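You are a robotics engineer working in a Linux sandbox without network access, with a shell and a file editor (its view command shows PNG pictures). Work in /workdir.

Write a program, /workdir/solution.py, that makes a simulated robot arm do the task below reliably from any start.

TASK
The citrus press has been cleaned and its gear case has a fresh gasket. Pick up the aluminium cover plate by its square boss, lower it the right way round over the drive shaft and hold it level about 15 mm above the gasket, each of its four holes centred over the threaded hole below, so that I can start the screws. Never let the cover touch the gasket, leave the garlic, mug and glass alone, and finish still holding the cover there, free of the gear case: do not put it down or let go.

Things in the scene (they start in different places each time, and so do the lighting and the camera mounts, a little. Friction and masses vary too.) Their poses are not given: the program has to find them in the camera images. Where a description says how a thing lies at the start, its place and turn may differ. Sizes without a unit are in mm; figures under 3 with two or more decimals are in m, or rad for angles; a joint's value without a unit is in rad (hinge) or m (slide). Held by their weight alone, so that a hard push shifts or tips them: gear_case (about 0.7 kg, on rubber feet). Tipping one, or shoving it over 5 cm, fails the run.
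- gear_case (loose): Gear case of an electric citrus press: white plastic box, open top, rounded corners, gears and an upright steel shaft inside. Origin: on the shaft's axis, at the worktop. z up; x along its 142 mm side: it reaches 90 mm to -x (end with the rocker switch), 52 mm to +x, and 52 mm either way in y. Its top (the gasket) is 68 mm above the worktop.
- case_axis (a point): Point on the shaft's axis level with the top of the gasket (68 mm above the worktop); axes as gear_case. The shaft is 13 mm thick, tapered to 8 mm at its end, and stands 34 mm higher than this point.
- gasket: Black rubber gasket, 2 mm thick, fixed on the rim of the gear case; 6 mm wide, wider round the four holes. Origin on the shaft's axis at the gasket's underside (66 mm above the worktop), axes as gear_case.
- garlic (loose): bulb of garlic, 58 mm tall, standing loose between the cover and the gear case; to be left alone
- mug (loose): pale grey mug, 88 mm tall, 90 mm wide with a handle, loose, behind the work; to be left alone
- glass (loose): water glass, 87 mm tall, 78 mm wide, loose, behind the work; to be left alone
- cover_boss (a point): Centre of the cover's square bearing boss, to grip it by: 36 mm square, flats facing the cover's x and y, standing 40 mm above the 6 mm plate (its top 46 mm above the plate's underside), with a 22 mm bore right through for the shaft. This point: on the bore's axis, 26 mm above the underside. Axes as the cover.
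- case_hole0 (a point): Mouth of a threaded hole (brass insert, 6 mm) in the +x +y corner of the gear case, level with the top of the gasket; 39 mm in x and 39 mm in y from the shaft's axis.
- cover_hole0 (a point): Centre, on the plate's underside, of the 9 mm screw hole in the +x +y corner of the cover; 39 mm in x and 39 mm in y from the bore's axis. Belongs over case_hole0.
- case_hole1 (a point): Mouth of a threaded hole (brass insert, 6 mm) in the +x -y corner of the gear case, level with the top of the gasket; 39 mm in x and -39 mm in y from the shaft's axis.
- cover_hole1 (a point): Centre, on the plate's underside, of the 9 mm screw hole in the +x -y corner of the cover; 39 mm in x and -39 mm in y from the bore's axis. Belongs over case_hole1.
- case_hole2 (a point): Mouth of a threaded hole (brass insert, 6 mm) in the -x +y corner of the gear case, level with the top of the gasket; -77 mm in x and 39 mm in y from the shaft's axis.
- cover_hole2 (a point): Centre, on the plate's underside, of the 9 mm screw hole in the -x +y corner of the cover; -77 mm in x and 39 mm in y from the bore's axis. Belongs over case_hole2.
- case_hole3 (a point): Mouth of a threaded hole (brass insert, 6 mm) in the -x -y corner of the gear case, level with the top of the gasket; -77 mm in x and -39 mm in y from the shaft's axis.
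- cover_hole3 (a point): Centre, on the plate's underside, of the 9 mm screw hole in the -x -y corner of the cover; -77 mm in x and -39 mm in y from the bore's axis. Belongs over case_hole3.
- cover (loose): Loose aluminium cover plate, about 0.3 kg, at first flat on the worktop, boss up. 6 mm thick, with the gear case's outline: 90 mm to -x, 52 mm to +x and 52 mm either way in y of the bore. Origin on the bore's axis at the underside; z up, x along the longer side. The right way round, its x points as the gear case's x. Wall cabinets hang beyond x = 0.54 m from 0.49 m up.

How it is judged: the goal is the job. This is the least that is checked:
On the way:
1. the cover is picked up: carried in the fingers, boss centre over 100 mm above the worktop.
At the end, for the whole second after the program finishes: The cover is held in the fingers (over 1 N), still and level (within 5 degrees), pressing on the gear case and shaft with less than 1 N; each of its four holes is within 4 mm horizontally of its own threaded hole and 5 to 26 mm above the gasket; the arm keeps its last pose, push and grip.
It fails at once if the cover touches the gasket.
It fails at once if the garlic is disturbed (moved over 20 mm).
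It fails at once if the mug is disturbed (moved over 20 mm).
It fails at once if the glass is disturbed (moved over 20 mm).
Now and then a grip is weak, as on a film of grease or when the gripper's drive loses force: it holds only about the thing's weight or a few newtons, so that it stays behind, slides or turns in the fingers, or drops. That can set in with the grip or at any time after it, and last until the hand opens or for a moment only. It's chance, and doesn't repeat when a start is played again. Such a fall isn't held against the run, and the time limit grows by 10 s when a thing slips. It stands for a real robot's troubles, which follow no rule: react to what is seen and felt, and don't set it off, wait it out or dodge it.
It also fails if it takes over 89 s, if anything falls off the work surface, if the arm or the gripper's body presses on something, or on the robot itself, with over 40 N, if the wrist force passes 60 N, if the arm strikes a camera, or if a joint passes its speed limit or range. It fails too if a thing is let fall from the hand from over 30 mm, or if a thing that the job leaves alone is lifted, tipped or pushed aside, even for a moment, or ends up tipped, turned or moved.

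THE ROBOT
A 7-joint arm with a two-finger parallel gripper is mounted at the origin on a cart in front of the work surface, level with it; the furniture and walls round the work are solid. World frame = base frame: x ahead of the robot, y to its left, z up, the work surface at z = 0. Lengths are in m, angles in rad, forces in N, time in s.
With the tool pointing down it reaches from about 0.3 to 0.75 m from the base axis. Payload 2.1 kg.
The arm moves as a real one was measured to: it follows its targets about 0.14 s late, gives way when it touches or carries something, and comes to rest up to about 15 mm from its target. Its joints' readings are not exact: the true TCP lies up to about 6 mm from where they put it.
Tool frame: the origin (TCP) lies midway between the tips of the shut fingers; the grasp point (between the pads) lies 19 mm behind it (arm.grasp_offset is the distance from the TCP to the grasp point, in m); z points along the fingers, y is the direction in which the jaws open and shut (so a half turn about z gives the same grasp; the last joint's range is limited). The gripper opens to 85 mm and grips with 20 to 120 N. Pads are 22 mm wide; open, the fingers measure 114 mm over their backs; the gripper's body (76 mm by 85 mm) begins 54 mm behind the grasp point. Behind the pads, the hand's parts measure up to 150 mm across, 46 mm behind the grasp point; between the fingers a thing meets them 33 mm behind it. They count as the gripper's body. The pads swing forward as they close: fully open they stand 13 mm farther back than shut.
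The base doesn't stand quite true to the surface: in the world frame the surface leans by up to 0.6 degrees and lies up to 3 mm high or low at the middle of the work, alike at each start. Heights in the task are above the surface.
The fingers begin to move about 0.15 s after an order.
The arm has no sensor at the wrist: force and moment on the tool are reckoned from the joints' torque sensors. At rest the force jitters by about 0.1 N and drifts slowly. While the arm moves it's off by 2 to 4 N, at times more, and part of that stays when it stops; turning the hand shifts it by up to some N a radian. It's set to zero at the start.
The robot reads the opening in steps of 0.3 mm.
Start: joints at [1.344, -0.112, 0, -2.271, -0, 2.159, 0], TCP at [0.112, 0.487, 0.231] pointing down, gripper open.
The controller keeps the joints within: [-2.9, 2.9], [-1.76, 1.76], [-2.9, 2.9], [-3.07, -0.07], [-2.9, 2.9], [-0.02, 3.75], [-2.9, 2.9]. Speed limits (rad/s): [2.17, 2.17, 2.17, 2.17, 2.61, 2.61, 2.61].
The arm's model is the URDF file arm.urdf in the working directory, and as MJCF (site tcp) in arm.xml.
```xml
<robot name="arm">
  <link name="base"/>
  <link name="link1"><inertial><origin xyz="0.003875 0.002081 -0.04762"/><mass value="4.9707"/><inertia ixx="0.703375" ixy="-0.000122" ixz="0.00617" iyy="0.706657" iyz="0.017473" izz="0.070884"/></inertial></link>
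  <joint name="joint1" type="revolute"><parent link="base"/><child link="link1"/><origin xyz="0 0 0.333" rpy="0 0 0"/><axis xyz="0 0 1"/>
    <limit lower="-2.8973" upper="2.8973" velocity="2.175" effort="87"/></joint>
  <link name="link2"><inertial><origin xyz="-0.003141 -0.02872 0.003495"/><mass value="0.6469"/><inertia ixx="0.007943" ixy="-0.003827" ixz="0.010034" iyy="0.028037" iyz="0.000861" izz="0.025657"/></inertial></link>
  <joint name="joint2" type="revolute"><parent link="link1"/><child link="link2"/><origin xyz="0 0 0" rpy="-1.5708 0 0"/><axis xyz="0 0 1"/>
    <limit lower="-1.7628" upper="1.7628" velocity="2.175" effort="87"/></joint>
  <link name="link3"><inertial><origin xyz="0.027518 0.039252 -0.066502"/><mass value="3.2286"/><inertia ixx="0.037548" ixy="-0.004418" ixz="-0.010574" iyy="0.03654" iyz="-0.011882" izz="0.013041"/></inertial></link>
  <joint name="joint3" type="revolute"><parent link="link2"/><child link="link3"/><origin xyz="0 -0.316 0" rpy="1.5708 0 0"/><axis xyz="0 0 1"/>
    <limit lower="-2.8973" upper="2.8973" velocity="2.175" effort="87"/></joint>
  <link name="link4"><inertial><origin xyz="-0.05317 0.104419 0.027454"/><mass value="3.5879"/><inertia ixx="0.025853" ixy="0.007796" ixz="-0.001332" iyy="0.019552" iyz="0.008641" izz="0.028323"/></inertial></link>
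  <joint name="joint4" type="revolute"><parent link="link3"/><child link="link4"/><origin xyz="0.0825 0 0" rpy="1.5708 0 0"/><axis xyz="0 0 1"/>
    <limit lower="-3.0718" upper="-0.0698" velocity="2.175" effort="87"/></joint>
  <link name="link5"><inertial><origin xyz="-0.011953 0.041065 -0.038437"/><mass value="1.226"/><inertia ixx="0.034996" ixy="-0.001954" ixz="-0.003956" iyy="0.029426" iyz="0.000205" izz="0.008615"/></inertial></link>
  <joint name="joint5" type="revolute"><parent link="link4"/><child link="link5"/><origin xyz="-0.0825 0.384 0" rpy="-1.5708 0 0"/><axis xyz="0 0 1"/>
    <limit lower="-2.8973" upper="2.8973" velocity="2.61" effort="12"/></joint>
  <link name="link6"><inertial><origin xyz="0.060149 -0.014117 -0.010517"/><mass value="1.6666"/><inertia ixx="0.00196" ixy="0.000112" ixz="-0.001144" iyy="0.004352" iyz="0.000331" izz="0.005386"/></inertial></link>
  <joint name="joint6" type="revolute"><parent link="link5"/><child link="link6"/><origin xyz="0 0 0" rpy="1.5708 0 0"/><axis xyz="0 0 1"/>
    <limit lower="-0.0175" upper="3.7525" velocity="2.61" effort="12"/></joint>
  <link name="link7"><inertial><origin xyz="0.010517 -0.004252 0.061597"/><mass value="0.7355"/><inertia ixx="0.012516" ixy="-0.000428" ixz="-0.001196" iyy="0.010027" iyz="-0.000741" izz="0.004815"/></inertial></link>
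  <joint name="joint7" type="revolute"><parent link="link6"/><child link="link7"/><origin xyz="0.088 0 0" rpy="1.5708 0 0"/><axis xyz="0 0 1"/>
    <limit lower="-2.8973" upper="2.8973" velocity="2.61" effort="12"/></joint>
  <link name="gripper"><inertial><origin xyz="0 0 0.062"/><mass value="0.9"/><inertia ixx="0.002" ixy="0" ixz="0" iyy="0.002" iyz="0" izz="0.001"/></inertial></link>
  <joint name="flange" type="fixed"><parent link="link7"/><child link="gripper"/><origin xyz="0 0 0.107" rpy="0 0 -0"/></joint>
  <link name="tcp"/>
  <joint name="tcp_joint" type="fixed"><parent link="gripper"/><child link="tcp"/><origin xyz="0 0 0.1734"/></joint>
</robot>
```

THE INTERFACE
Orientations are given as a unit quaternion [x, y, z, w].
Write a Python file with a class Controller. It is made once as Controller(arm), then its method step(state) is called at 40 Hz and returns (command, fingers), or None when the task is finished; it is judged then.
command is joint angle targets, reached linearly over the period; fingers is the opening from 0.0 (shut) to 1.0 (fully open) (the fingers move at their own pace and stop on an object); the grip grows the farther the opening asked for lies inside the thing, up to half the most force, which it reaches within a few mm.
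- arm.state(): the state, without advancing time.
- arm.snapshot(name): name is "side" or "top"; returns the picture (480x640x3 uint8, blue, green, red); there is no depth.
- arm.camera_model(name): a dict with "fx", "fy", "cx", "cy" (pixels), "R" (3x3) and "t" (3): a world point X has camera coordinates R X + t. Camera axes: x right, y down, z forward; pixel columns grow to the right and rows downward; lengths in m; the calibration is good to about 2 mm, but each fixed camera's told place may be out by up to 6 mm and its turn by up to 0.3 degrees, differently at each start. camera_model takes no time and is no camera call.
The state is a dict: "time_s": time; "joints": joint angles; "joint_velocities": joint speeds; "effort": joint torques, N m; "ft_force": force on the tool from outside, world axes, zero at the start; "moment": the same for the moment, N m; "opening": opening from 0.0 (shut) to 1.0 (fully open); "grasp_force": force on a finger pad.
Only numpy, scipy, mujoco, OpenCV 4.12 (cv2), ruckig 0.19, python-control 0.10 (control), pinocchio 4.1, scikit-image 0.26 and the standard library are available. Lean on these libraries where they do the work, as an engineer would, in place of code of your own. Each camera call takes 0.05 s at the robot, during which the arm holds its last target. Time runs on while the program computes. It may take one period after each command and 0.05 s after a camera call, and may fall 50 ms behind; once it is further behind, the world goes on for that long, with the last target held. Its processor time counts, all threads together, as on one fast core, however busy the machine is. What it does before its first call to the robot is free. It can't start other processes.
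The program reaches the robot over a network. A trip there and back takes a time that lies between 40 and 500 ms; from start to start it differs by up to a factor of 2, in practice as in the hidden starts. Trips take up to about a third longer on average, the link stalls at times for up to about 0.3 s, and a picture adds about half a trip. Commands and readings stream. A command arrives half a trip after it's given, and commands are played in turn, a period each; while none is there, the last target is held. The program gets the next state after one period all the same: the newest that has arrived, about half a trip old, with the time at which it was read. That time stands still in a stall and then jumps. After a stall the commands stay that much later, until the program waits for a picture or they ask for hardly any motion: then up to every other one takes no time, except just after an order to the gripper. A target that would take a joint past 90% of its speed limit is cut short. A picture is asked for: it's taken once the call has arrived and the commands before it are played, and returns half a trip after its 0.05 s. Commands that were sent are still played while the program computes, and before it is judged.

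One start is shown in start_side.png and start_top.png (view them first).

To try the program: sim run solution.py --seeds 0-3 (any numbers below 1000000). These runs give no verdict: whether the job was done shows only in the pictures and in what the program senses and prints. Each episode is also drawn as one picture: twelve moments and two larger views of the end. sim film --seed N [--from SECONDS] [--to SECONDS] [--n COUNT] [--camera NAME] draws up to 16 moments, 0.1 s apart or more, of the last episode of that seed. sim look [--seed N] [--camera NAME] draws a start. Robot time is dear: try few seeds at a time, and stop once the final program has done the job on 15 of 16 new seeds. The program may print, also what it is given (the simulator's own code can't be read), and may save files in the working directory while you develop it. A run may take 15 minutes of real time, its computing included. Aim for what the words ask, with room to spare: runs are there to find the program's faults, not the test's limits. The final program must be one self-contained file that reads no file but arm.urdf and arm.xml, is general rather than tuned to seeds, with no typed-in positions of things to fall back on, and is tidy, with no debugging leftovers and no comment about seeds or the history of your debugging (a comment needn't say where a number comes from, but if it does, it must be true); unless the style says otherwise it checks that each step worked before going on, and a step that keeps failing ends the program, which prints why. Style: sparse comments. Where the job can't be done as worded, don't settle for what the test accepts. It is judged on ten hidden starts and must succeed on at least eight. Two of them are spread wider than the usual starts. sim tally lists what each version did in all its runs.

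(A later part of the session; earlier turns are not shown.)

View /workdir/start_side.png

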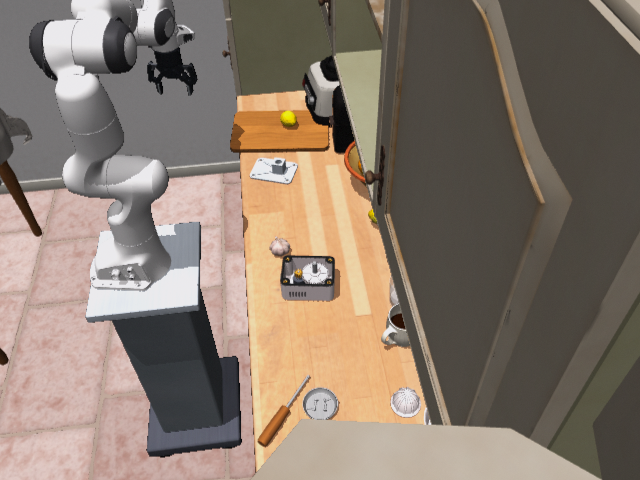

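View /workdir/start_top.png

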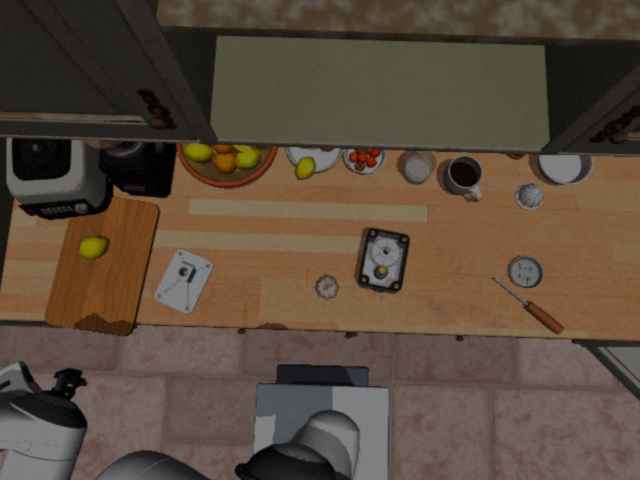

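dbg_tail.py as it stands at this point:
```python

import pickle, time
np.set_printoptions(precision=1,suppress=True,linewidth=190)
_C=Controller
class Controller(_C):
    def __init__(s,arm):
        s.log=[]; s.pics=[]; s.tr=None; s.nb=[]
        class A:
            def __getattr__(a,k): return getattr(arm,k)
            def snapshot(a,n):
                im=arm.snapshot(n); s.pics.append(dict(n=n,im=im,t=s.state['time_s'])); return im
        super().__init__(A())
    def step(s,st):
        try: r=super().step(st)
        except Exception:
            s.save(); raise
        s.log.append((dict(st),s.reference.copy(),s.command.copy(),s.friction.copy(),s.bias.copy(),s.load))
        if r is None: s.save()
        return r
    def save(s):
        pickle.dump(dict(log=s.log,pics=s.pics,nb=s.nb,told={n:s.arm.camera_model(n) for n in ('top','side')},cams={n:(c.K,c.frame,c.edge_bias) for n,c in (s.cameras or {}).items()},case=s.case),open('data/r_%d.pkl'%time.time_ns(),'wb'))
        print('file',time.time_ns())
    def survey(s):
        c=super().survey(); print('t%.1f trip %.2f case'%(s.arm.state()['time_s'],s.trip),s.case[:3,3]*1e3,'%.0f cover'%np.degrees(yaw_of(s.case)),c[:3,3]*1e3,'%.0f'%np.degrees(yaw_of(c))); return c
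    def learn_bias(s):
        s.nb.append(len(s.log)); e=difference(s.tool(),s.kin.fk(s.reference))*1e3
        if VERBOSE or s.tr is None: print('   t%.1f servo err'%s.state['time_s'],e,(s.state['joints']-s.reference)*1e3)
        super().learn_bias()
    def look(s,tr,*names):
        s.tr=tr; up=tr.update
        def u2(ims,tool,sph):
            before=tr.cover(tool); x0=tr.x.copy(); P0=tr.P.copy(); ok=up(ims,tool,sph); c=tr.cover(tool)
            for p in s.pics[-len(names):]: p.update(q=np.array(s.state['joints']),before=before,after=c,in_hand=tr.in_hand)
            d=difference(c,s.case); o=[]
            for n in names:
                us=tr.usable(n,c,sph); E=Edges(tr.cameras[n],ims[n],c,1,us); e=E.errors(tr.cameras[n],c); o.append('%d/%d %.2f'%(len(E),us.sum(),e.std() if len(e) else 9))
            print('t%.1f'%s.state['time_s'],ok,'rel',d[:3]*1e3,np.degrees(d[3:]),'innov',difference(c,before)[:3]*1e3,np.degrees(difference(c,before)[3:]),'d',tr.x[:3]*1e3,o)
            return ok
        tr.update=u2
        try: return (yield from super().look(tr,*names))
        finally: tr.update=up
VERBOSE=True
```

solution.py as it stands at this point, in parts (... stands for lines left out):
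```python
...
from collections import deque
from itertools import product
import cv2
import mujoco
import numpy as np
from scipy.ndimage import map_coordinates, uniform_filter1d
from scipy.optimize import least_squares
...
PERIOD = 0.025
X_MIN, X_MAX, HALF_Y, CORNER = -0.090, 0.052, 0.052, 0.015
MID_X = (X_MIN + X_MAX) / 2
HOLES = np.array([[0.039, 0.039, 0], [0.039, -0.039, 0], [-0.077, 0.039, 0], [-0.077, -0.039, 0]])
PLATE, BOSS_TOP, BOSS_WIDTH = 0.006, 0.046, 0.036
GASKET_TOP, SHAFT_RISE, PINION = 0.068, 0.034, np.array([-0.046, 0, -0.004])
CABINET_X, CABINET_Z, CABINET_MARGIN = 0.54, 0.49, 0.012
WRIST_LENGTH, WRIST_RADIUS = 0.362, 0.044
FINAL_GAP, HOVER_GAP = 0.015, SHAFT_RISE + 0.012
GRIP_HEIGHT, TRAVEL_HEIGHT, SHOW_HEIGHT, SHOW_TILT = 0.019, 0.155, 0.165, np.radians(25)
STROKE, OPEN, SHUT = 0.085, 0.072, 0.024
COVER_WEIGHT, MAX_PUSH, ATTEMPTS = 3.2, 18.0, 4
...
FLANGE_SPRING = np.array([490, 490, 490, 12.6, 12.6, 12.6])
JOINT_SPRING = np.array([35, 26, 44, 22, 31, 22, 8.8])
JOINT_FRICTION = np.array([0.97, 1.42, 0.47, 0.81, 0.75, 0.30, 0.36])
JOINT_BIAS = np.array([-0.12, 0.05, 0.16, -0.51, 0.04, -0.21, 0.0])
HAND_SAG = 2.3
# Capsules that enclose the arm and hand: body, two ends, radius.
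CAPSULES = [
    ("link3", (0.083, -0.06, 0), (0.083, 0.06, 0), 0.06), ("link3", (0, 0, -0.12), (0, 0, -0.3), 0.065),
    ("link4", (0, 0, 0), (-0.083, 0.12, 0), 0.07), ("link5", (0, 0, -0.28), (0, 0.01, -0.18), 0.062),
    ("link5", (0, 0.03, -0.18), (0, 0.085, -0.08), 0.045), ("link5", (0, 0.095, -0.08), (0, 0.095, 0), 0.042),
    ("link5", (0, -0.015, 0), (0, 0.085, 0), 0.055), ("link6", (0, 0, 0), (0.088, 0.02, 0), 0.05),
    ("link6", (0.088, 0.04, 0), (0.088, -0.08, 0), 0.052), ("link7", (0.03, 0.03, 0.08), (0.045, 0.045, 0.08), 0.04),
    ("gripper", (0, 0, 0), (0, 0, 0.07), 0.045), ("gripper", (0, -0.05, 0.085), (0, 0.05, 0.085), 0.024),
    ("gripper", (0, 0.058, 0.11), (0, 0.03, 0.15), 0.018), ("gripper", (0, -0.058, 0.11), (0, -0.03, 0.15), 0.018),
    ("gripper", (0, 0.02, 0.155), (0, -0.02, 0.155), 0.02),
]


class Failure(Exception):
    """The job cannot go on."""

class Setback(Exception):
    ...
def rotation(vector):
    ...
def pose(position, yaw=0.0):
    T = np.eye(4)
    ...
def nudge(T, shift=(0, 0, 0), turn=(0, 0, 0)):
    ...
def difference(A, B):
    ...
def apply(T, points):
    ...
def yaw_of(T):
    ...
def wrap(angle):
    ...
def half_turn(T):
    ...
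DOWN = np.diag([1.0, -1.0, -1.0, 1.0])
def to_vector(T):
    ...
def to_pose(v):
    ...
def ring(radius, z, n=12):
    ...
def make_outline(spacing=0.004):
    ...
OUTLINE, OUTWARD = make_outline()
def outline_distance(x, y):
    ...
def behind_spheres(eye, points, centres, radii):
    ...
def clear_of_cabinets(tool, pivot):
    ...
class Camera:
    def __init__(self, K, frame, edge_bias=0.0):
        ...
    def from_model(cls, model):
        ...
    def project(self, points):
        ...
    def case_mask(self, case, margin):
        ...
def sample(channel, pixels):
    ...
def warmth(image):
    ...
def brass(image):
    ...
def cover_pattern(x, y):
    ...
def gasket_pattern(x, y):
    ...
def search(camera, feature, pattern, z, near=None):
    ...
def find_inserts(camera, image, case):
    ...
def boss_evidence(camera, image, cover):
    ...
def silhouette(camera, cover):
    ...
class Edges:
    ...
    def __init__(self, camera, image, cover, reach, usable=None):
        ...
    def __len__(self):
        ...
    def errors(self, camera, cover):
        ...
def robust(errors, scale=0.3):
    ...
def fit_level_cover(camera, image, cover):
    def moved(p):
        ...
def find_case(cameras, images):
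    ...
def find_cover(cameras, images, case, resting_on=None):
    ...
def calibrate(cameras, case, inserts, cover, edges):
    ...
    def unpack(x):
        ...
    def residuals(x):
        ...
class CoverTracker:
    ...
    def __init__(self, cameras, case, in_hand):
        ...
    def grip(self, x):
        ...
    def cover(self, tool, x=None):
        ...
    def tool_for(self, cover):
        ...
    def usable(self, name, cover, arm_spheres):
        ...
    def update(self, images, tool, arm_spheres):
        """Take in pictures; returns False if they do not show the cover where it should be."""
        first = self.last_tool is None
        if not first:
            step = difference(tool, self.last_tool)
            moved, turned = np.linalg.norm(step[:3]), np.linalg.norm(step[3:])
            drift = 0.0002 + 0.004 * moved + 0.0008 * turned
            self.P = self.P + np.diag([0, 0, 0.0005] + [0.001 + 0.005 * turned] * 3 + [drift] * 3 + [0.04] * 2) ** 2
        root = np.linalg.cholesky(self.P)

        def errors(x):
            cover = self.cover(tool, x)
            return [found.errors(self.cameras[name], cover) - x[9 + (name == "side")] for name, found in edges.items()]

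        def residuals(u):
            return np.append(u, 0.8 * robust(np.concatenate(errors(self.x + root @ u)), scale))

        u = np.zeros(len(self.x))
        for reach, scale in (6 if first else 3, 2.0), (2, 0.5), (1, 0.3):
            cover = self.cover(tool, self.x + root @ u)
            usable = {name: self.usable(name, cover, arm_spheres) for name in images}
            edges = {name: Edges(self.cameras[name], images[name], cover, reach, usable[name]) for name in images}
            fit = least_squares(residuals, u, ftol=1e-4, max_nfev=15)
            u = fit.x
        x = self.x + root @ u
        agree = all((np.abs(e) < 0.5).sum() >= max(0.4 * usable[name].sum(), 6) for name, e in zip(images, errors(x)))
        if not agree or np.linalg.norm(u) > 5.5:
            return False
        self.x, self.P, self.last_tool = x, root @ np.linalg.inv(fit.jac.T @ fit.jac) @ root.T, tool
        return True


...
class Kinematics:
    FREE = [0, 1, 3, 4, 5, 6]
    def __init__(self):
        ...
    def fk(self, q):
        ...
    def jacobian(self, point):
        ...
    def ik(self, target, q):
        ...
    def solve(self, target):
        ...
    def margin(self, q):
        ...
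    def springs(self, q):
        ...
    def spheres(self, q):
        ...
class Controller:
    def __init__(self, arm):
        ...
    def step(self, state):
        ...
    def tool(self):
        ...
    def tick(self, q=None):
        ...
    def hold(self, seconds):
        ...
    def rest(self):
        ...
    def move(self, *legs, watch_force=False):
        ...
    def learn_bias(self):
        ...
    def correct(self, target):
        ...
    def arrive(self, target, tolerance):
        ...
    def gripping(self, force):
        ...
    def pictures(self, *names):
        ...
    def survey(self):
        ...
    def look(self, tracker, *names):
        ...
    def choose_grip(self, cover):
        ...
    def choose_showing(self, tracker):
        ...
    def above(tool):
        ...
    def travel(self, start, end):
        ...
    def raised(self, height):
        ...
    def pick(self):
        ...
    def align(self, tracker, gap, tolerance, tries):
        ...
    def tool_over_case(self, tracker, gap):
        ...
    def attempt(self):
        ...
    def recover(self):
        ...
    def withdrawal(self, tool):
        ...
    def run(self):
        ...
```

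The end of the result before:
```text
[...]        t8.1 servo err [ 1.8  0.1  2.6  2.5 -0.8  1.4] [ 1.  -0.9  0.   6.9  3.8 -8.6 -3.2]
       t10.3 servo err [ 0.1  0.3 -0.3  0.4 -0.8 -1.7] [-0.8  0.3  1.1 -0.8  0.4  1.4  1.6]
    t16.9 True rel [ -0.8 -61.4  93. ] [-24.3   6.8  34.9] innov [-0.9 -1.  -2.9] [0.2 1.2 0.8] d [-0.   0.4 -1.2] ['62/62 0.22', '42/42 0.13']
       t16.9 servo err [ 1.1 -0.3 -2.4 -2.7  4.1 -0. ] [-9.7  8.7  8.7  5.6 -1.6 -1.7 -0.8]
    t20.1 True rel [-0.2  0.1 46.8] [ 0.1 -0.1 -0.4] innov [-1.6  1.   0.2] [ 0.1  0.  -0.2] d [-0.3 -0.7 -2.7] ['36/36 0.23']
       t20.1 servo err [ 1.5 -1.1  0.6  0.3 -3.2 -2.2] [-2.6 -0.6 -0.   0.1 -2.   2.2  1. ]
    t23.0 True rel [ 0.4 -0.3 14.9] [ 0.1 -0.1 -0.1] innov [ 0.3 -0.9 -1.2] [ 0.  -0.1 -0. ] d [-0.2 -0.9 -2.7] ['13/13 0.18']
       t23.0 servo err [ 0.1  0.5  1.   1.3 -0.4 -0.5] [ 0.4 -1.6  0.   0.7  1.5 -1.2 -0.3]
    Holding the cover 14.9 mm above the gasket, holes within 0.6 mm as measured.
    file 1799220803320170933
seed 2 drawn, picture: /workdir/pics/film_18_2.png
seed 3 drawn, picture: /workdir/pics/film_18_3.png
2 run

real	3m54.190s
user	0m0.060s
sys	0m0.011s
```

```bash
cd /workdir; cat > ov.py <<'E'
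from solution import *
import pickle,glob,sys
def views(f,Z=6,R=38):
    d=pickle.load(open(f,'rb')); k=Kinematics(); cams={n:Camera(*v) for n,v in d['cams'].items()}; out=[]
    P=[p for p in d['pics'] if 'q' in p]
    for p in (P[:3]+P[-1:]):
        n=p['n']; c=cams[n]; C=p['after']; tr=CoverTracker(cams,d['case'],p['in_hand']); im=np.float32(p['im'])
        u,v=c.project(apply(C,np.array([MID_X,0,0]))).astype(int); o=np.array([u-R,v-R])
        z=cv2.convertScaleAbs(cv2.resize(p['im'][v-R:v+R,u-R:u+R],None,fx=Z,fy=Z,interpolation=cv2.INTER_CUBIC),alpha=1.4 if n=='top' else 1)
        us=tr.usable(n,C,k.spheres(p['q'])); E=Edges(c,im,C,1,us); px=silhouette(c,C)[1]
        for a,b in zip(px,us): cv2.circle(z,tuple(np.int32((a-o+.5)*Z)),1,(0,255,0) if b else (255,0,0),-1)
        for a in E.pixels: z[tuple(np.clip(np.int32((a-o+.5)*Z)[::-1],0,2*R*Z-1))]=(0,0,255)
        out.append(z)
    while len(out)<4: out.append(np.zeros((2*R*Z,2*R*Z,3),np.uint8))
    return np.hstack(out)
if __name__=='__main__':
    F=sorted(glob.glob('data/r_*')); a=int(sys.argv[1]); b=int(sys.argv[2]) if len(sys.argv)>2 else None
    cv2.imwrite('/tmp/a.png',np.vstack([views(f) for f in F[a:b]]))
E
python ov.py -1
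```

View /tmp/a.png

View /workdir/pics/film_18_2.png

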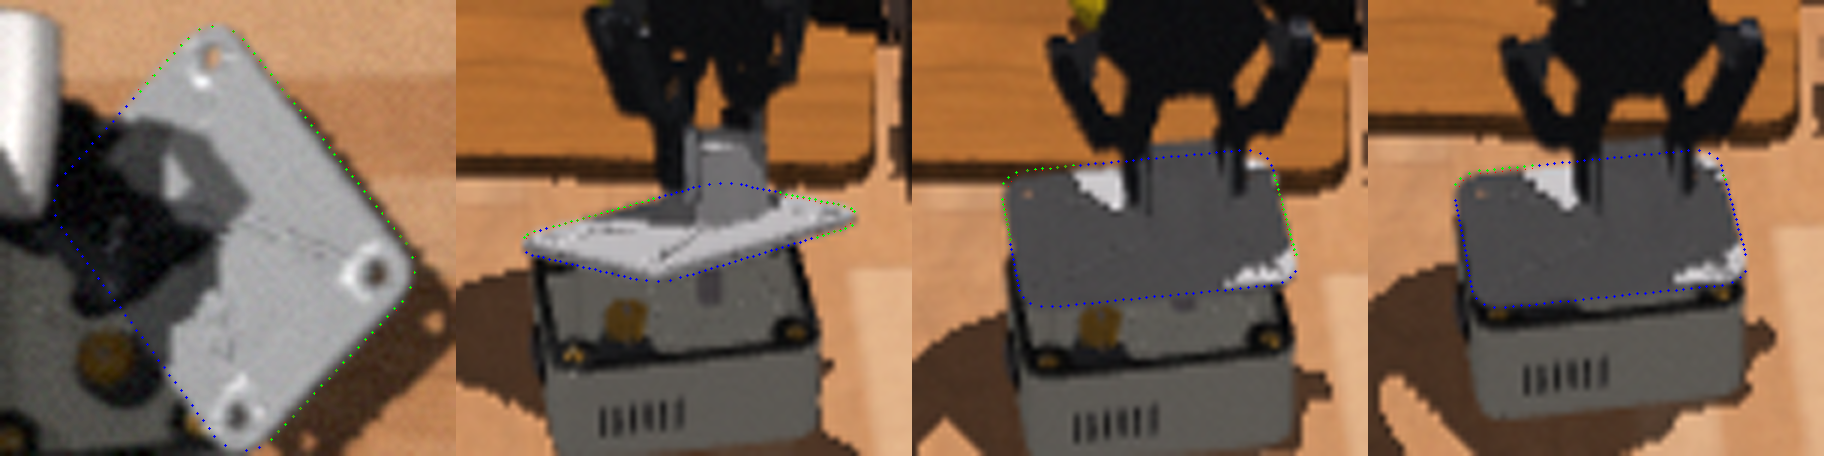

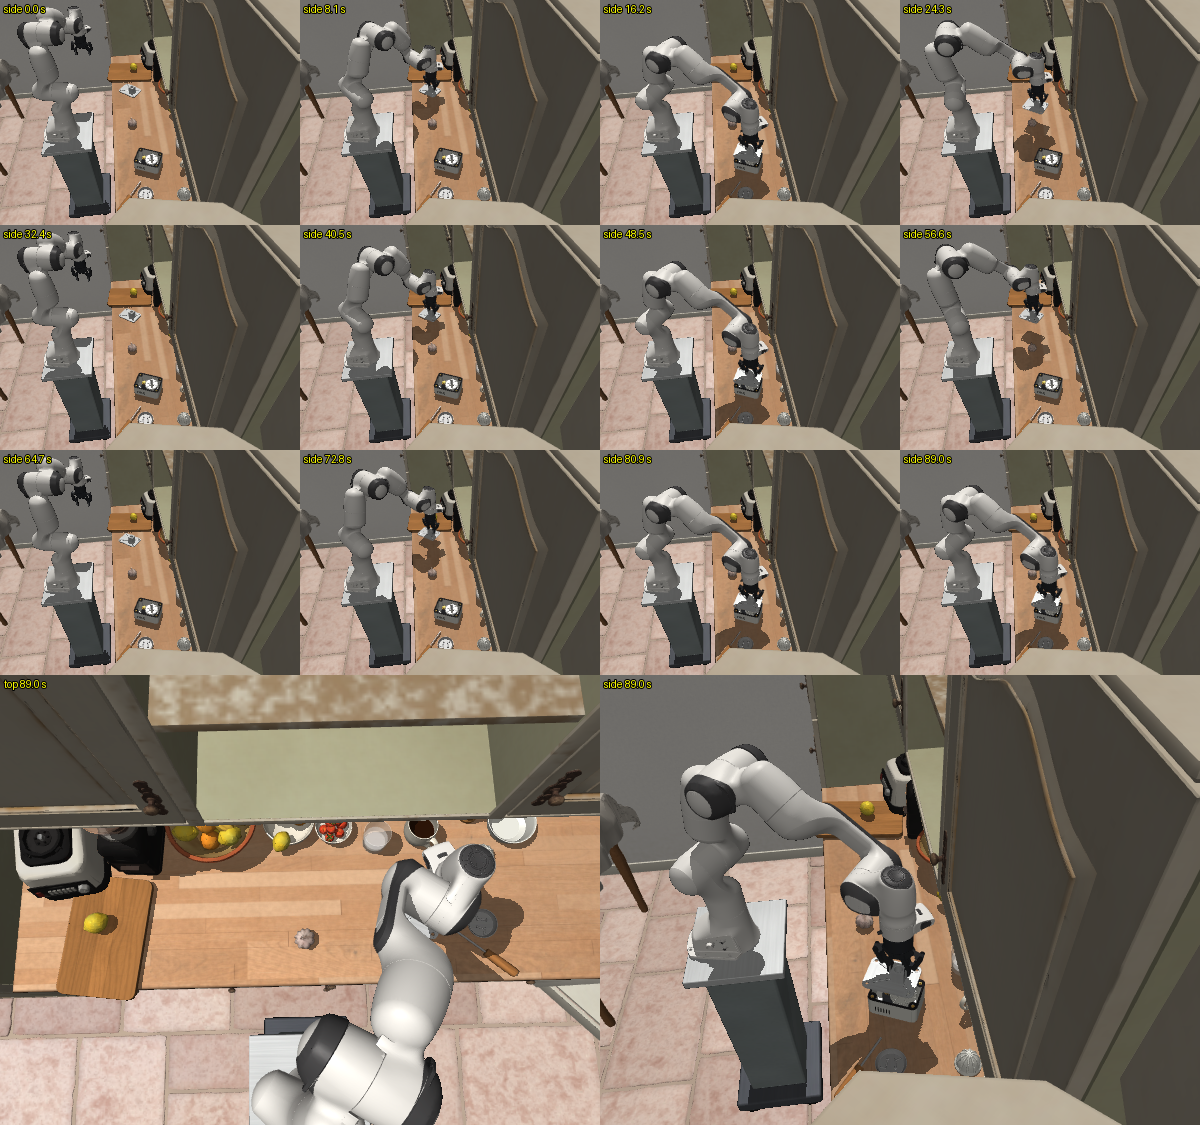

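```bash
cd /workdir; cat > t9.py <<'E'
from solution import *
import pickle,glob
d=pickle.load(open(sorted(glob.glob('data/p_*'))[2],'rb')); cams={n:Camera.from_model(d[n+'_m']) for n in ('top','side')}; k=Kinematics(); c=cams['side']
for y in (-.35,-.18,.18,.32):
  for yaw in (-35,-15,0,15,35):
    o=[]
    for gap in (.046,.015):
      case=pose([.49,y,.068],np.radians(yaw)); C=case@pose([0,0,gap]); g=pose([0,0,.019],-np.pi/2)@DOWN
      q,m=k.solve(C@g); P,px,_,hb=silhouette(c,C); S,r=k.spheres(q)
      cm=sample(c.case_mask(case,2),px)<.5; cm1=sample(c.case_mask(case,1),px)<.5
      h=behind_spheres(c.centre,apply(C,P),S,r)
      o.append((cm.sum(),cm1.sum(),(cm&~hb).sum(),(cm&~hb&~h).sum(),[i for i in range(len(CAPSULES)) if (cm&~hb&behind_spheres(c.centre,apply(C,P),S[8*i:8*i+8],r[8*i:8*i+8])).any()]))
    print(y,yaw,*[' '.join(map(str,a)).ljust(36) for a in o])
E
python t9.py
python - <<'E'
import pickle,glob,cv2,numpy as np
from solution import *
k=Kinematics(); o=[]
for f,i in ((sorted(glob.glob('old/e_*'))[1],2),(sorted(glob.glob('old/e_*'))[0],1),(sorted(glob.glob('data/e_*'))[0],3)):
    d=pickle.load(open(f,'rb')); c=Camera.from_model(d['cams']['side']); tag,ims,st=d['pics'][i]; T=k.fk(st['joints'])
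    u,v=c.project(T[:3,3]).astype(int); R=42; Z=7
    g=np.stack(np.meshgrid(np.arange(u-R,u+R,1/Z),np.arange(v-R-10,v+R-10,1/Z)),-1)[:2*R*Z,:2*R*Z]-.43
    P=c.centre+np.c_[g.reshape(-1,2),np.ones(g.size//2)]@np.linalg.inv(c.KR).T
    h=np.uint8(behind_spheres(c.centre,P,*k.spheres(st['joints']))).reshape(g.shape[:2])
    im=cv2.resize(ims['side'][v-R-10:v+R-10,u-R:u+R],None,fx=Z,fy=Z,interpolation=cv2.INTER_CUBIC)
    cv2.drawContours(im,cv2.findContours(h,cv2.RETR_LIST,1)[0],-1,(0,255,0)); o.append(im)
cv2.imwrite('/tmp/a.png',np.hstack(o))
E
```

View /tmp/a.png

```text
-0.35 -35 59 60 54 21 [10, 11, 12, 13]         49 55 44 12 [10, 11, 12, 13]        
-0.35 -15 57 60 47 20 [10, 11, 12, 13]         37 40 28 3 [10, 11, 12, 13]         
-0.35 0 48 60 38 11 [10, 11, 12, 13]         36 38 27 4 [10, 11, 12, 13]         
-0.35 15 60 60 52 25 [10, 11, 12, 13]         38 55 30 7 [10, 11, 12, 13]         
-0.35 35 59 61 59 27 [9, 10, 11, 12, 13, 14]  54 55 54 22 [9, 10, 11, 12, 13, 14] 
-0.18 -35 60 62 49 25 [10, 11, 12, 13]         54 54 44 18 [10, 11, 12, 13]        
-0.18 -15 59 62 47 26 [10, 12, 13, 14]         38 44 26 5 [10, 12, 13, 14]         
-0.18 0 51 61 39 17 [10, 12, 13, 14]         37 40 25 5 [10, 12, 13, 14]         
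-0.18 15 60 62 49 26 [10, 12, 13, 14]         38 55 27 8 [10, 12, 13]             
-0.18 35 60 62 49 29 [10, 11, 12, 13, 14]     54 55 46 23 [10, 11, 12, 13, 14]    
0.18 -35 63 65 49 32 [12, 13, 14]             54 55 40 23 [12, 13, 14]            
0.18 -15 62 64 48 32 [12, 13, 14]             39 49 25 8 [12, 13, 14]             
0.18 0 55 64 41 26 [12, 13, 14]             37 40 23 8 [12, 13, 14]             
0.18 15 63 65 49 34 [12, 13, 14]             41 55 27 12 [12, 13, 14]            
0.18 35 64 66 46 38 [12, 13, 14]             54 56 36 26 [12, 13, 14]            
0.32 -35 65 67 50 35 [12, 13, 14]             54 56 39 24 [12, 13, 14]            
0.32 -15 63 65 48 35 [12, 13, 14]             39 53 24 10 [12, 13, 14]            
0.32 0 58 65 42 31 [12, 13, 14]             37 41 22 9 [12, 13, 14]             
0.32 15 64 66 50 37 [12, 13, 14]             40 55 26 13 [12, 13, 14]            
0.32 35 65 67 47 40 [12, 13, 14]             54 56 36 28 [12, 13, 14]
```

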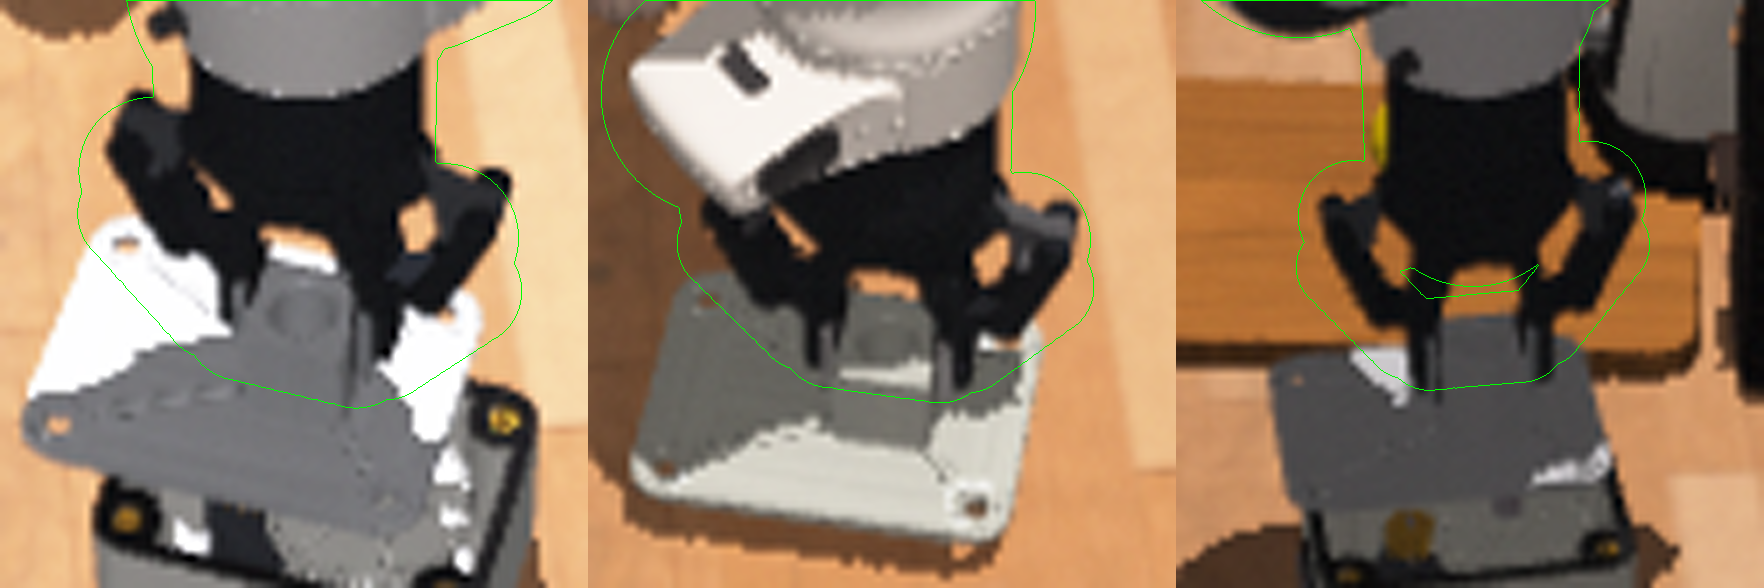

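```bash
cd /workdir; python - <<'E'
s=open('solution.py').read()
def rep(a,b):
    global s
    assert s.count(a)==1,a
    s=s.replace(a,b)
rep("(0, 0.05, 0.085), 0.024)","(0, 0.05, 0.085), 0.02)")
rep("(0, 0.058, 0.11), (0, 0.03, 0.15), 0.018","(0, 0.054, 0.09), (0, 0.035, 0.13), 0.019")
rep("(0, -0.058, 0.11), (0, -0.03, 0.15), 0.018","(0, -0.054, 0.09), (0, -0.035, 0.13), 0.019")
rep("(0, 0.02, 0.155), (0, -0.02, 0.155), 0.02)","(0, 0.018, 0.152), (0, -0.018, 0.152), 0.018)")
rep(">= max(0.4 * usable[name].sum(), 6) for",">= max(0.5 * usable[name].sum() - 3, 12 * first) for")
open('solution.py','w').write(s)
s=open('dbg_tail.py').read()
s=s.replace("VERBOSE=True","""    def recover(s):
        s.save(); yield from super().recover()
    def attempt(s):
        yield from super().attempt()
        if not PROBE or s.state['time_s']>70: return
        T=s.tool(); out=[]
        for ax in (0,1):
            r=[]
            for sg in (1,-1):
                d=np.zeros(3); d[ax]=sg*.0085
                yield from s.move((nudge(T,d),.015)); yield from s.rest()
                r.append((s.tool()-T)[:3,3]*1e3)
                yield from s.move((T,.03))
            out.append('%.1f (%.1f,%.1f|%.1f,%.1f)'%(-(r[0][ax]+r[1][ax])/2,r[0][ax],r[1][ax],r[0][1-ax],r[1][1-ax]))
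        print('PROBE offset x',out[0],'y',out[1],' believed',difference(s.tr.cover(T),s.case)[:2]*1e3)
VERBOSE=False; PROBE=True""")
s=s.replace("if VERBOSE or s.tr is None:","if VERBOSE:")
open('dbg_tail.py','w').write(s)
E
cat solution.py dbg_tail.py > dbg.py; time sim run dbg.py --seeds 4-7; python ov.py -4
```

View /tmp/a.png

```text
seed 4: ran (36.22 s, 0.47 s of it while the program computed)
  peaks (forces smoothed over 0.04 s; joint_speed as a share of its limit): {'wrist_N': 6.34, 'joint_speed': 0.4}
  printed:
    t1.7 trip 0.42 case [502.  258.7  67.5] -0 cover [ 492.5 -308.5   -2.6] 9
    t15.0 True rel [-25.  -58.5  96.1] [-25.5   6.   34. ] innov [-4.2  1.7 -0.7] [-0.2  0.4  0.6] d [-0.1  1.9  0.1] ['60/60 0.12', '46/46 0.10']
    t18.3 True rel [-1.3 -2.  46.2] [ 0.1 -2.8  0.1] innov [-2.9 -0.8 -1.2] [-0.1  0.  -0. ] d [-0.2 -1.8  0.1] ['32/32 0.31']
    t19.8 True rel [-1.2 -0.7 46.9] [ 0.1 -2.9 -0.1] innov [-0.1 -0.   0.1] [ 0.  -0.  -0.1] d [-0.2 -1.8  0.2] ['33/33 0.43']
    t22.8 True rel [-0.9  0.  14.5] [ 0.1 -0.1  0.1] innov [ 0.  -0.5 -0.8] [-0.  0.  0.] d [-0.1 -1.9 -0. ] ['14/14 0.16']
    Holding the cover 14.5 mm above the gasket, holes within 0.9 mm as measured.
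    PROBE offset x -1.3 (5.8,-3.2|0.1,1.0) y -2.0 (6.7,-2.7|0.2,1.7)  believed [-0.9  0. ]
    file 1799221126203102347
seed 5: ran (32.47 s, 0.5 s of it while the program computed)
  peaks (forces smoothed over 0.04 s; joint_speed as a share of its limit): {'wrist_N': 6.35, 'joint_speed': 0.4}
  printed:
    t1.4 trip 0.31 case [400.9 291.9  67.8] -12 cover [ 479.4 -231.5    0.5] -76
    t13.2 True rel [ -3.1 -60.   94.7] [-25.1   5.5  34. ] innov [-3.8  0.  -2.3] [ 0.2 -0.2  0.2] d [-0.1  1.2 -0.8] ['63/63 0.11', '49/49 0.39']
    t16.1 True rel [ 0.6 -1.4 46.1] [ 0.3 -0.2 -0. ] innov [-0.8 -1.  -1.4] [0. 0. 0.] d [-0.  -0.6 -0. ] ['39/39 0.19']
    t18.8 True rel [ 0.8 -0.1 16.5] [ 0.1 -0.  -0.2] innov [0.  0.3 0.3] [ 0.   0.  -0.1] d [-0.  -0.5 -0. ] ['16/16 0.52']
    t19.9 True rel [ 0.3 -0.  15.9] [ 0.1  0.  -0.2] innov [0.  0.1 0.1] [ 0.   0.1 -0.1] d [-0.1 -0.6 -0. ] ['16/16 0.59']
    Holding the cover 15.9 mm above the gasket, holes within 0.6 mm as measured.
    PROBE offset x 0.8 (4.0,-5.5|-0.4,0.1) y -0.3 (5.1,-4.6|-1.0,-0.1)  believed [ 0.3 -0. ]
    file 1799221121314662986
seed 6: ran (37.49 s, 0.47 s of it while the program computed)
  peaks (forces smoothed over 0.04 s; joint_speed as a share of its limit): {'wrist_N': 6.07, 'joint_speed': 0.42}
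  printed:
    t1.8 trip 0.46 case [ 499.2 -182.8   68.8] -7 cover [481.3 230.7   0.4] -5
    t14.6 True rel [-18.8 151.3  97.7] [-24.9   5.6  34.3] innov [ 0.2  1.6 -0.4] [0.3 0.  0.4] d [0.  0.7 0.1] ['63/64 0.15', '91/91 0.16']
    t18.1 True rel [-0.5 -0.8 45.9] [ 0.1 -2.3  0.2] innov [-0.3 -0.2 -0.4] [ 0. -0. -0.] d [0.  0.2 0.2] ['20/20 0.10']
    t21.0 True rel [-0.6  1.5 15.6] [-0.  -0.1 -0.2] innov [-0.   0.1  0.1] [-0. -0.  0.] d [0.  0.2 0.2] ['8/8 0.10']
    t22.4 True rel [ 0.1  1.3 15.2] [0.  0.1 0.1] innov [-0.   0.   0.1] [-0. -0.  0.] d [0.  0.2 0.2] ['7/7 0.16']
    t24.0 True rel [ 0.5 -0.2 15.5] [-0.  -0.1 -0. ] innov [-0.1 -0.  -0. ] [-0. -0.  0.] d [0.  0.2 0.1] ['7/7 0.12']
    Holding the cover 15.5 mm above the gasket, holes within 0.7 mm as measured.
    PROBE offset x 0.5 (4.2,-5.2|-0.3,0.1) y -0.7 (5.5,-4.0|0.8,-0.7)  believed [ 0.5 -0.2]
    file 1799221129276558247
seed 7: ran (36.3 s, 0.42 s of it while the program computed)
  peaks (forces smoothed over 0.04 s; joint_speed as a share of its limit): {'wrist_N': 6.15, 'joint_speed': 0.45}
  printed:
    t1.7 trip 0.42 case [481.2 304.8  68.4] -15 cover [ 477.  -153.1    0.1] 28
    t14.0 True rel [ -5.3 -62.   98.3] [-25.2   6.   34.5] innov [-4.8 -1.5  1.4] [0.  0.5 0.9] d [-0.2 -0.2  0.3] ['61/61 0.31', '54/54 0.35']
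    t17.2 True rel [-1.3 -1.4 45.1] [ 0.  -0.  -0.2] innov [-2.5 -1.3 -2. ] [-0.3  0.2 -0.2] d [-0.1 -4.1  1. ] ['40/40 0.21']
    t18.6 True rel [-0.9 -0.5 46. ] [-0.1  0.1  0. ] innov [-0.1 -0.1 -0.1] [-0.2  0.2 -0.1] d [-0.1 -4.3  0.9] ['42/42 0.20']
    t21.5 True rel [ 0.5  0.6 16. ] [ 0.1 -0.1  0. ] innov [-0.  0. -0.] [-0. -0.  0.] d [-0.1 -4.3  0.9] ['18/18 0.20']
    t22.9 True rel [ 0.1  0.4 15.6] [ 0.  -0.1  0. ] innov [-0.  0.  0.] [-0. -0.  0.] d [-0.1 -4.3  0.9] ['18/18 0.20']
    Holding the cover 15.6 mm above the gasket, holes within 0.5 mm as measured.
    PROBE offset x -0.3 (4.8,-4.3|-0.7,-0.3) y 1.8 (3.0,-6.5|-0.9,0.3)  believed [0.1 0.4]
    file 1799221129313842689
seed 4 drawn, picture: /workdir/pics/film_22_4.png
seed 5 drawn, picture: /workdir/pics/film_22_5.png
seed 6 drawn, picture: /workdir/pics/film_22_6.png
seed 7 drawn, picture: /workdir/pics/film_22_7.png
4 run

real	1m51.378s
user	0m0.052s
sys	0m0.016s
```

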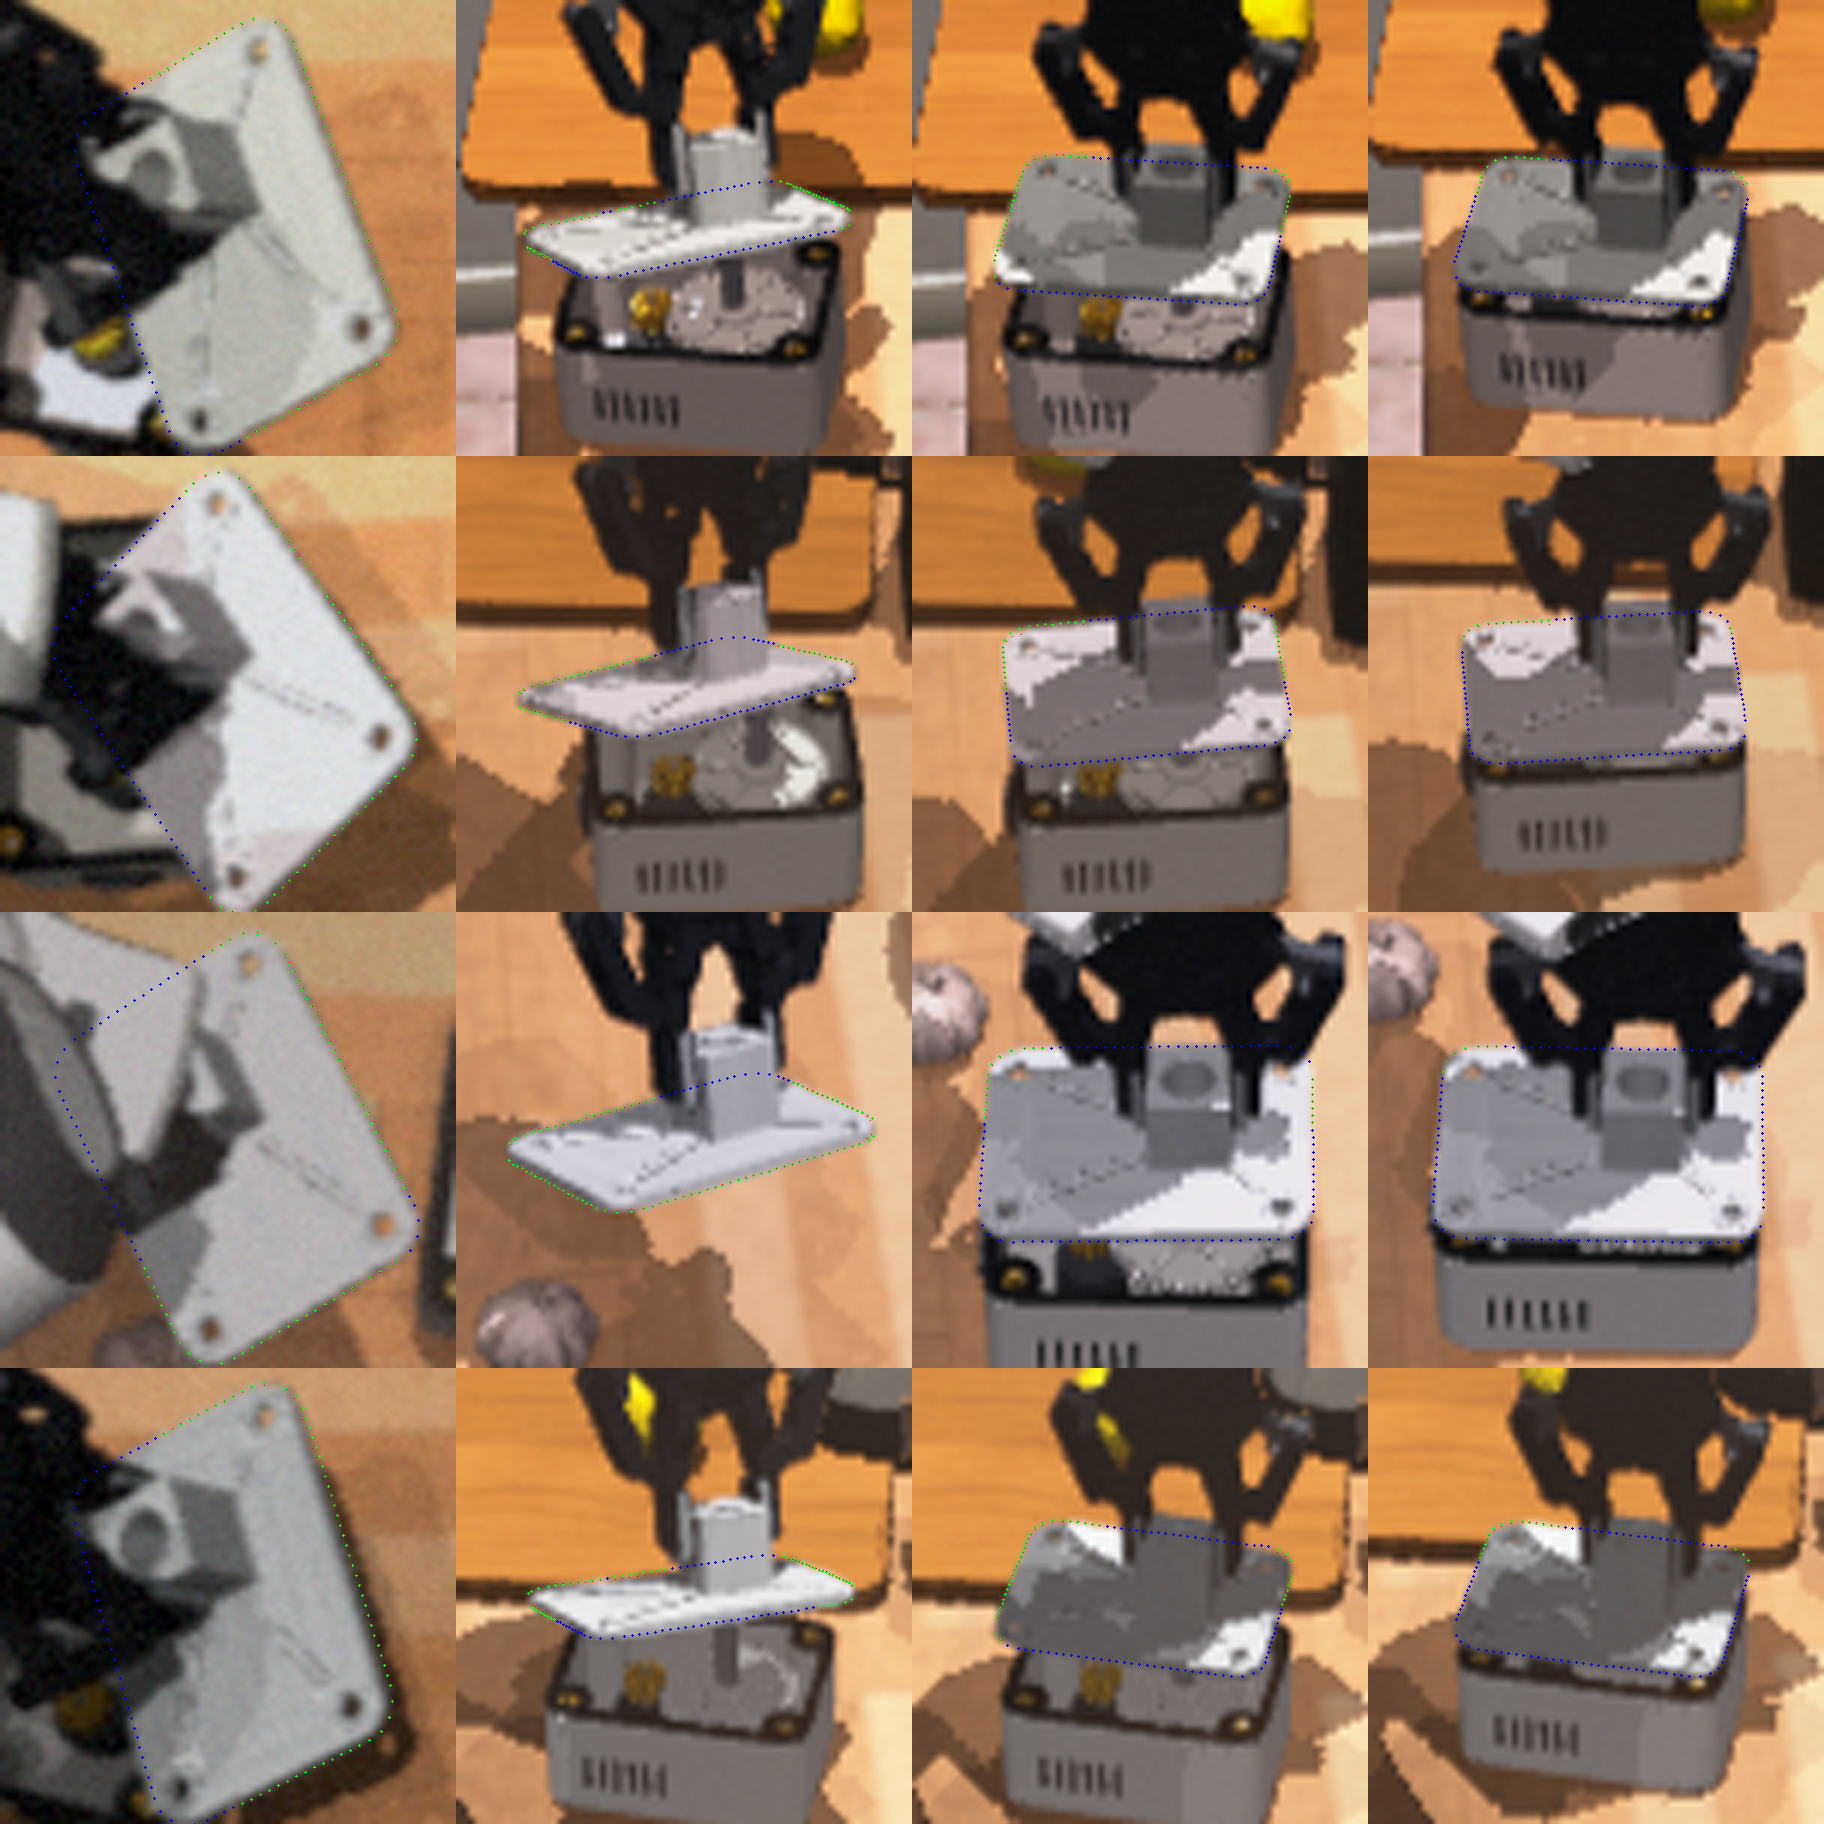

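```bash
cd /workdir; cat > t10.py <<'E'
from solution import *
import pickle,glob
np.set_printoptions(precision=2,suppress=True,linewidth=190)
d=pickle.load(open(sorted(glob.glob('data/p_*'))[2],'rb')); cams={n:Camera.from_model(d[n+'_m']) for n in ('top','side')}; k=Kinematics()
g=pose([0,0,.019],-np.pi/2)@DOWN
def H(C,case):
    q,m=k.solve(C@g); k.fk(q); J=k.jacobian(C[:3,3])[:3]; r=C[:3,3]-case[:3,3]
    return np.hstack([C[:3,:3]*[.5,5,4],J*4,np.eye(3)*4,np.cross(np.eye(3),r).T*4,np.diag(r)*3]),q
def basis(c,p):
    r=p-c.centre; r/=np.linalg.norm(r); a=np.cross(r,[0,1,0]); a/=np.linalg.norm(a); return np.array([a,np.cross(r,a)])
for y in (-.28,.25):
  case=pose([.48,y,.068],0); tr=CoverTracker(cams,case,np.linalg.inv(g))
  def show(dx,dy,z,tilt,turn,hd=100): hd=np.radians(hd); return nudge(pose([.48+dx,y+dy,z],np.radians(turn)),turn=np.radians(tilt)*np.array([-np.sin(hd),np.cos(hd),0]))
  dy=.15 if y<0 else -.06
  for name,L in [('%d/%d'%(t,u),[show(0,dy,.165,t,u)]) for t in (0,10,15,20,25) for u in (0,35,60)]+[('two',[show(0,dy,.165,30,0),show(0,dy,.165,15,35)]),('two2',[show(0,dy,.165,25,-20),show(0,dy,.165,25,40)])]:
    rows=[];vis=[]
    for C in L:
        h,q=H(C,case); rows+=[basis(cams['top'],C[:3,3])@h/.4,basis(cams['side'],C[:3,3])@h/np.array([[.4],[.6]])]
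        vis.append([int(tr.usable(n,C,k.spheres(q)).sum()) for n in cams])
    C=case@pose([0,0,.046]); h,q=H(C,case); rows.append(basis(cams['side'],C[:3,3])@h/np.array([[.4],[.7]]))
    A=np.vstack(rows); P=np.linalg.inv(np.eye(A.shape[1])+A.T@A); h,_=H(case@pose([0,0,.015]),case)
    print(y,name,vis,np.sqrt(np.diag(h@P@h.T)))
E
python t10.py
```

```text
-0.28 0/0 [[0, 81]] [0.43 0.85 0.97]
-0.28 0/35 [[0, 83]] [0.44 0.88 0.98]
-0.28 0/60 [[0, 86]] [0.44 0.95 1.  ]
-0.28 10/0 [[0, 86]] [0.43 0.97 1.09]
-0.28 10/35 [[1, 86]] [0.44 0.97 1.04]
-0.28 10/60 [[2, 89]] [0.44 1.01 1.04]
-0.28 15/0 [[24, 89]] [0.43 1.08 1.21]
-0.28 15/35 [[8, 88]] [0.43 1.06 1.11]
-0.28 15/60 [[9, 90]] [0.44 1.08 1.08]
-0.28 20/0 [[49, 90]] [0.43 1.2  1.37]
-0.28 20/35 [[18, 90]] [0.43 1.15 1.19]
-0.28 20/60 [[17, 92]] [0.44 1.15 1.14]
-0.28 25/0 [[56, 92]] [0.44 1.34 1.56]
-0.28 25/35 [[34, 90]] [0.43 1.25 1.3 ]
-0.28 25/60 [[27, 92]] [0.44 1.23 1.2 ]
-0.28 two [[64, 93], [8, 88]] [0.42 0.99 0.98]
-0.28 two2 [[49, 91], [29, 91]] [0.42 1.15 1.03]
0.25 0/0 [[14, 42]] [0.41 0.71 0.8 ]
0.25 0/35 [[24, 36]] [0.44 0.78 0.81]
0.25 0/60 [[36, 31]] [0.44 0.91 0.83]
0.25 10/0 [[48, 48]] [0.42 0.88 0.89]
0.25 10/35 [[42, 42]] [0.44 0.95 0.86]
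0.25 10/60 [[47, 32]] [0.44 1.05 0.88]
0.25 15/0 [[50, 49]] [0.42 1.02 0.97]
0.25 15/35 [[53, 42]] [0.44 1.08 0.91]
0.25 15/60 [[53, 33]] [0.44 1.17 0.93]
0.25 20/0 [[51, 50]] [0.43 1.15 1.07]
0.25 20/35 [[58, 41]] [0.43 1.21 0.96]
0.25 20/60 [[58, 33]] [0.44 1.3  0.99]
0.25 25/0 [[53, 50]] [0.43 1.29 1.16]
0.25 25/35 [[63, 37]] [0.43 1.33 1.02]
0.25 25/60 [[65, 33]] [0.44 1.42 1.05]
0.25 two [[54, 49], [53, 42]] [0.42 0.93 0.78]
0.25 two2 [[50, 52], [64, 32]] [0.42 1.15 0.84]
```

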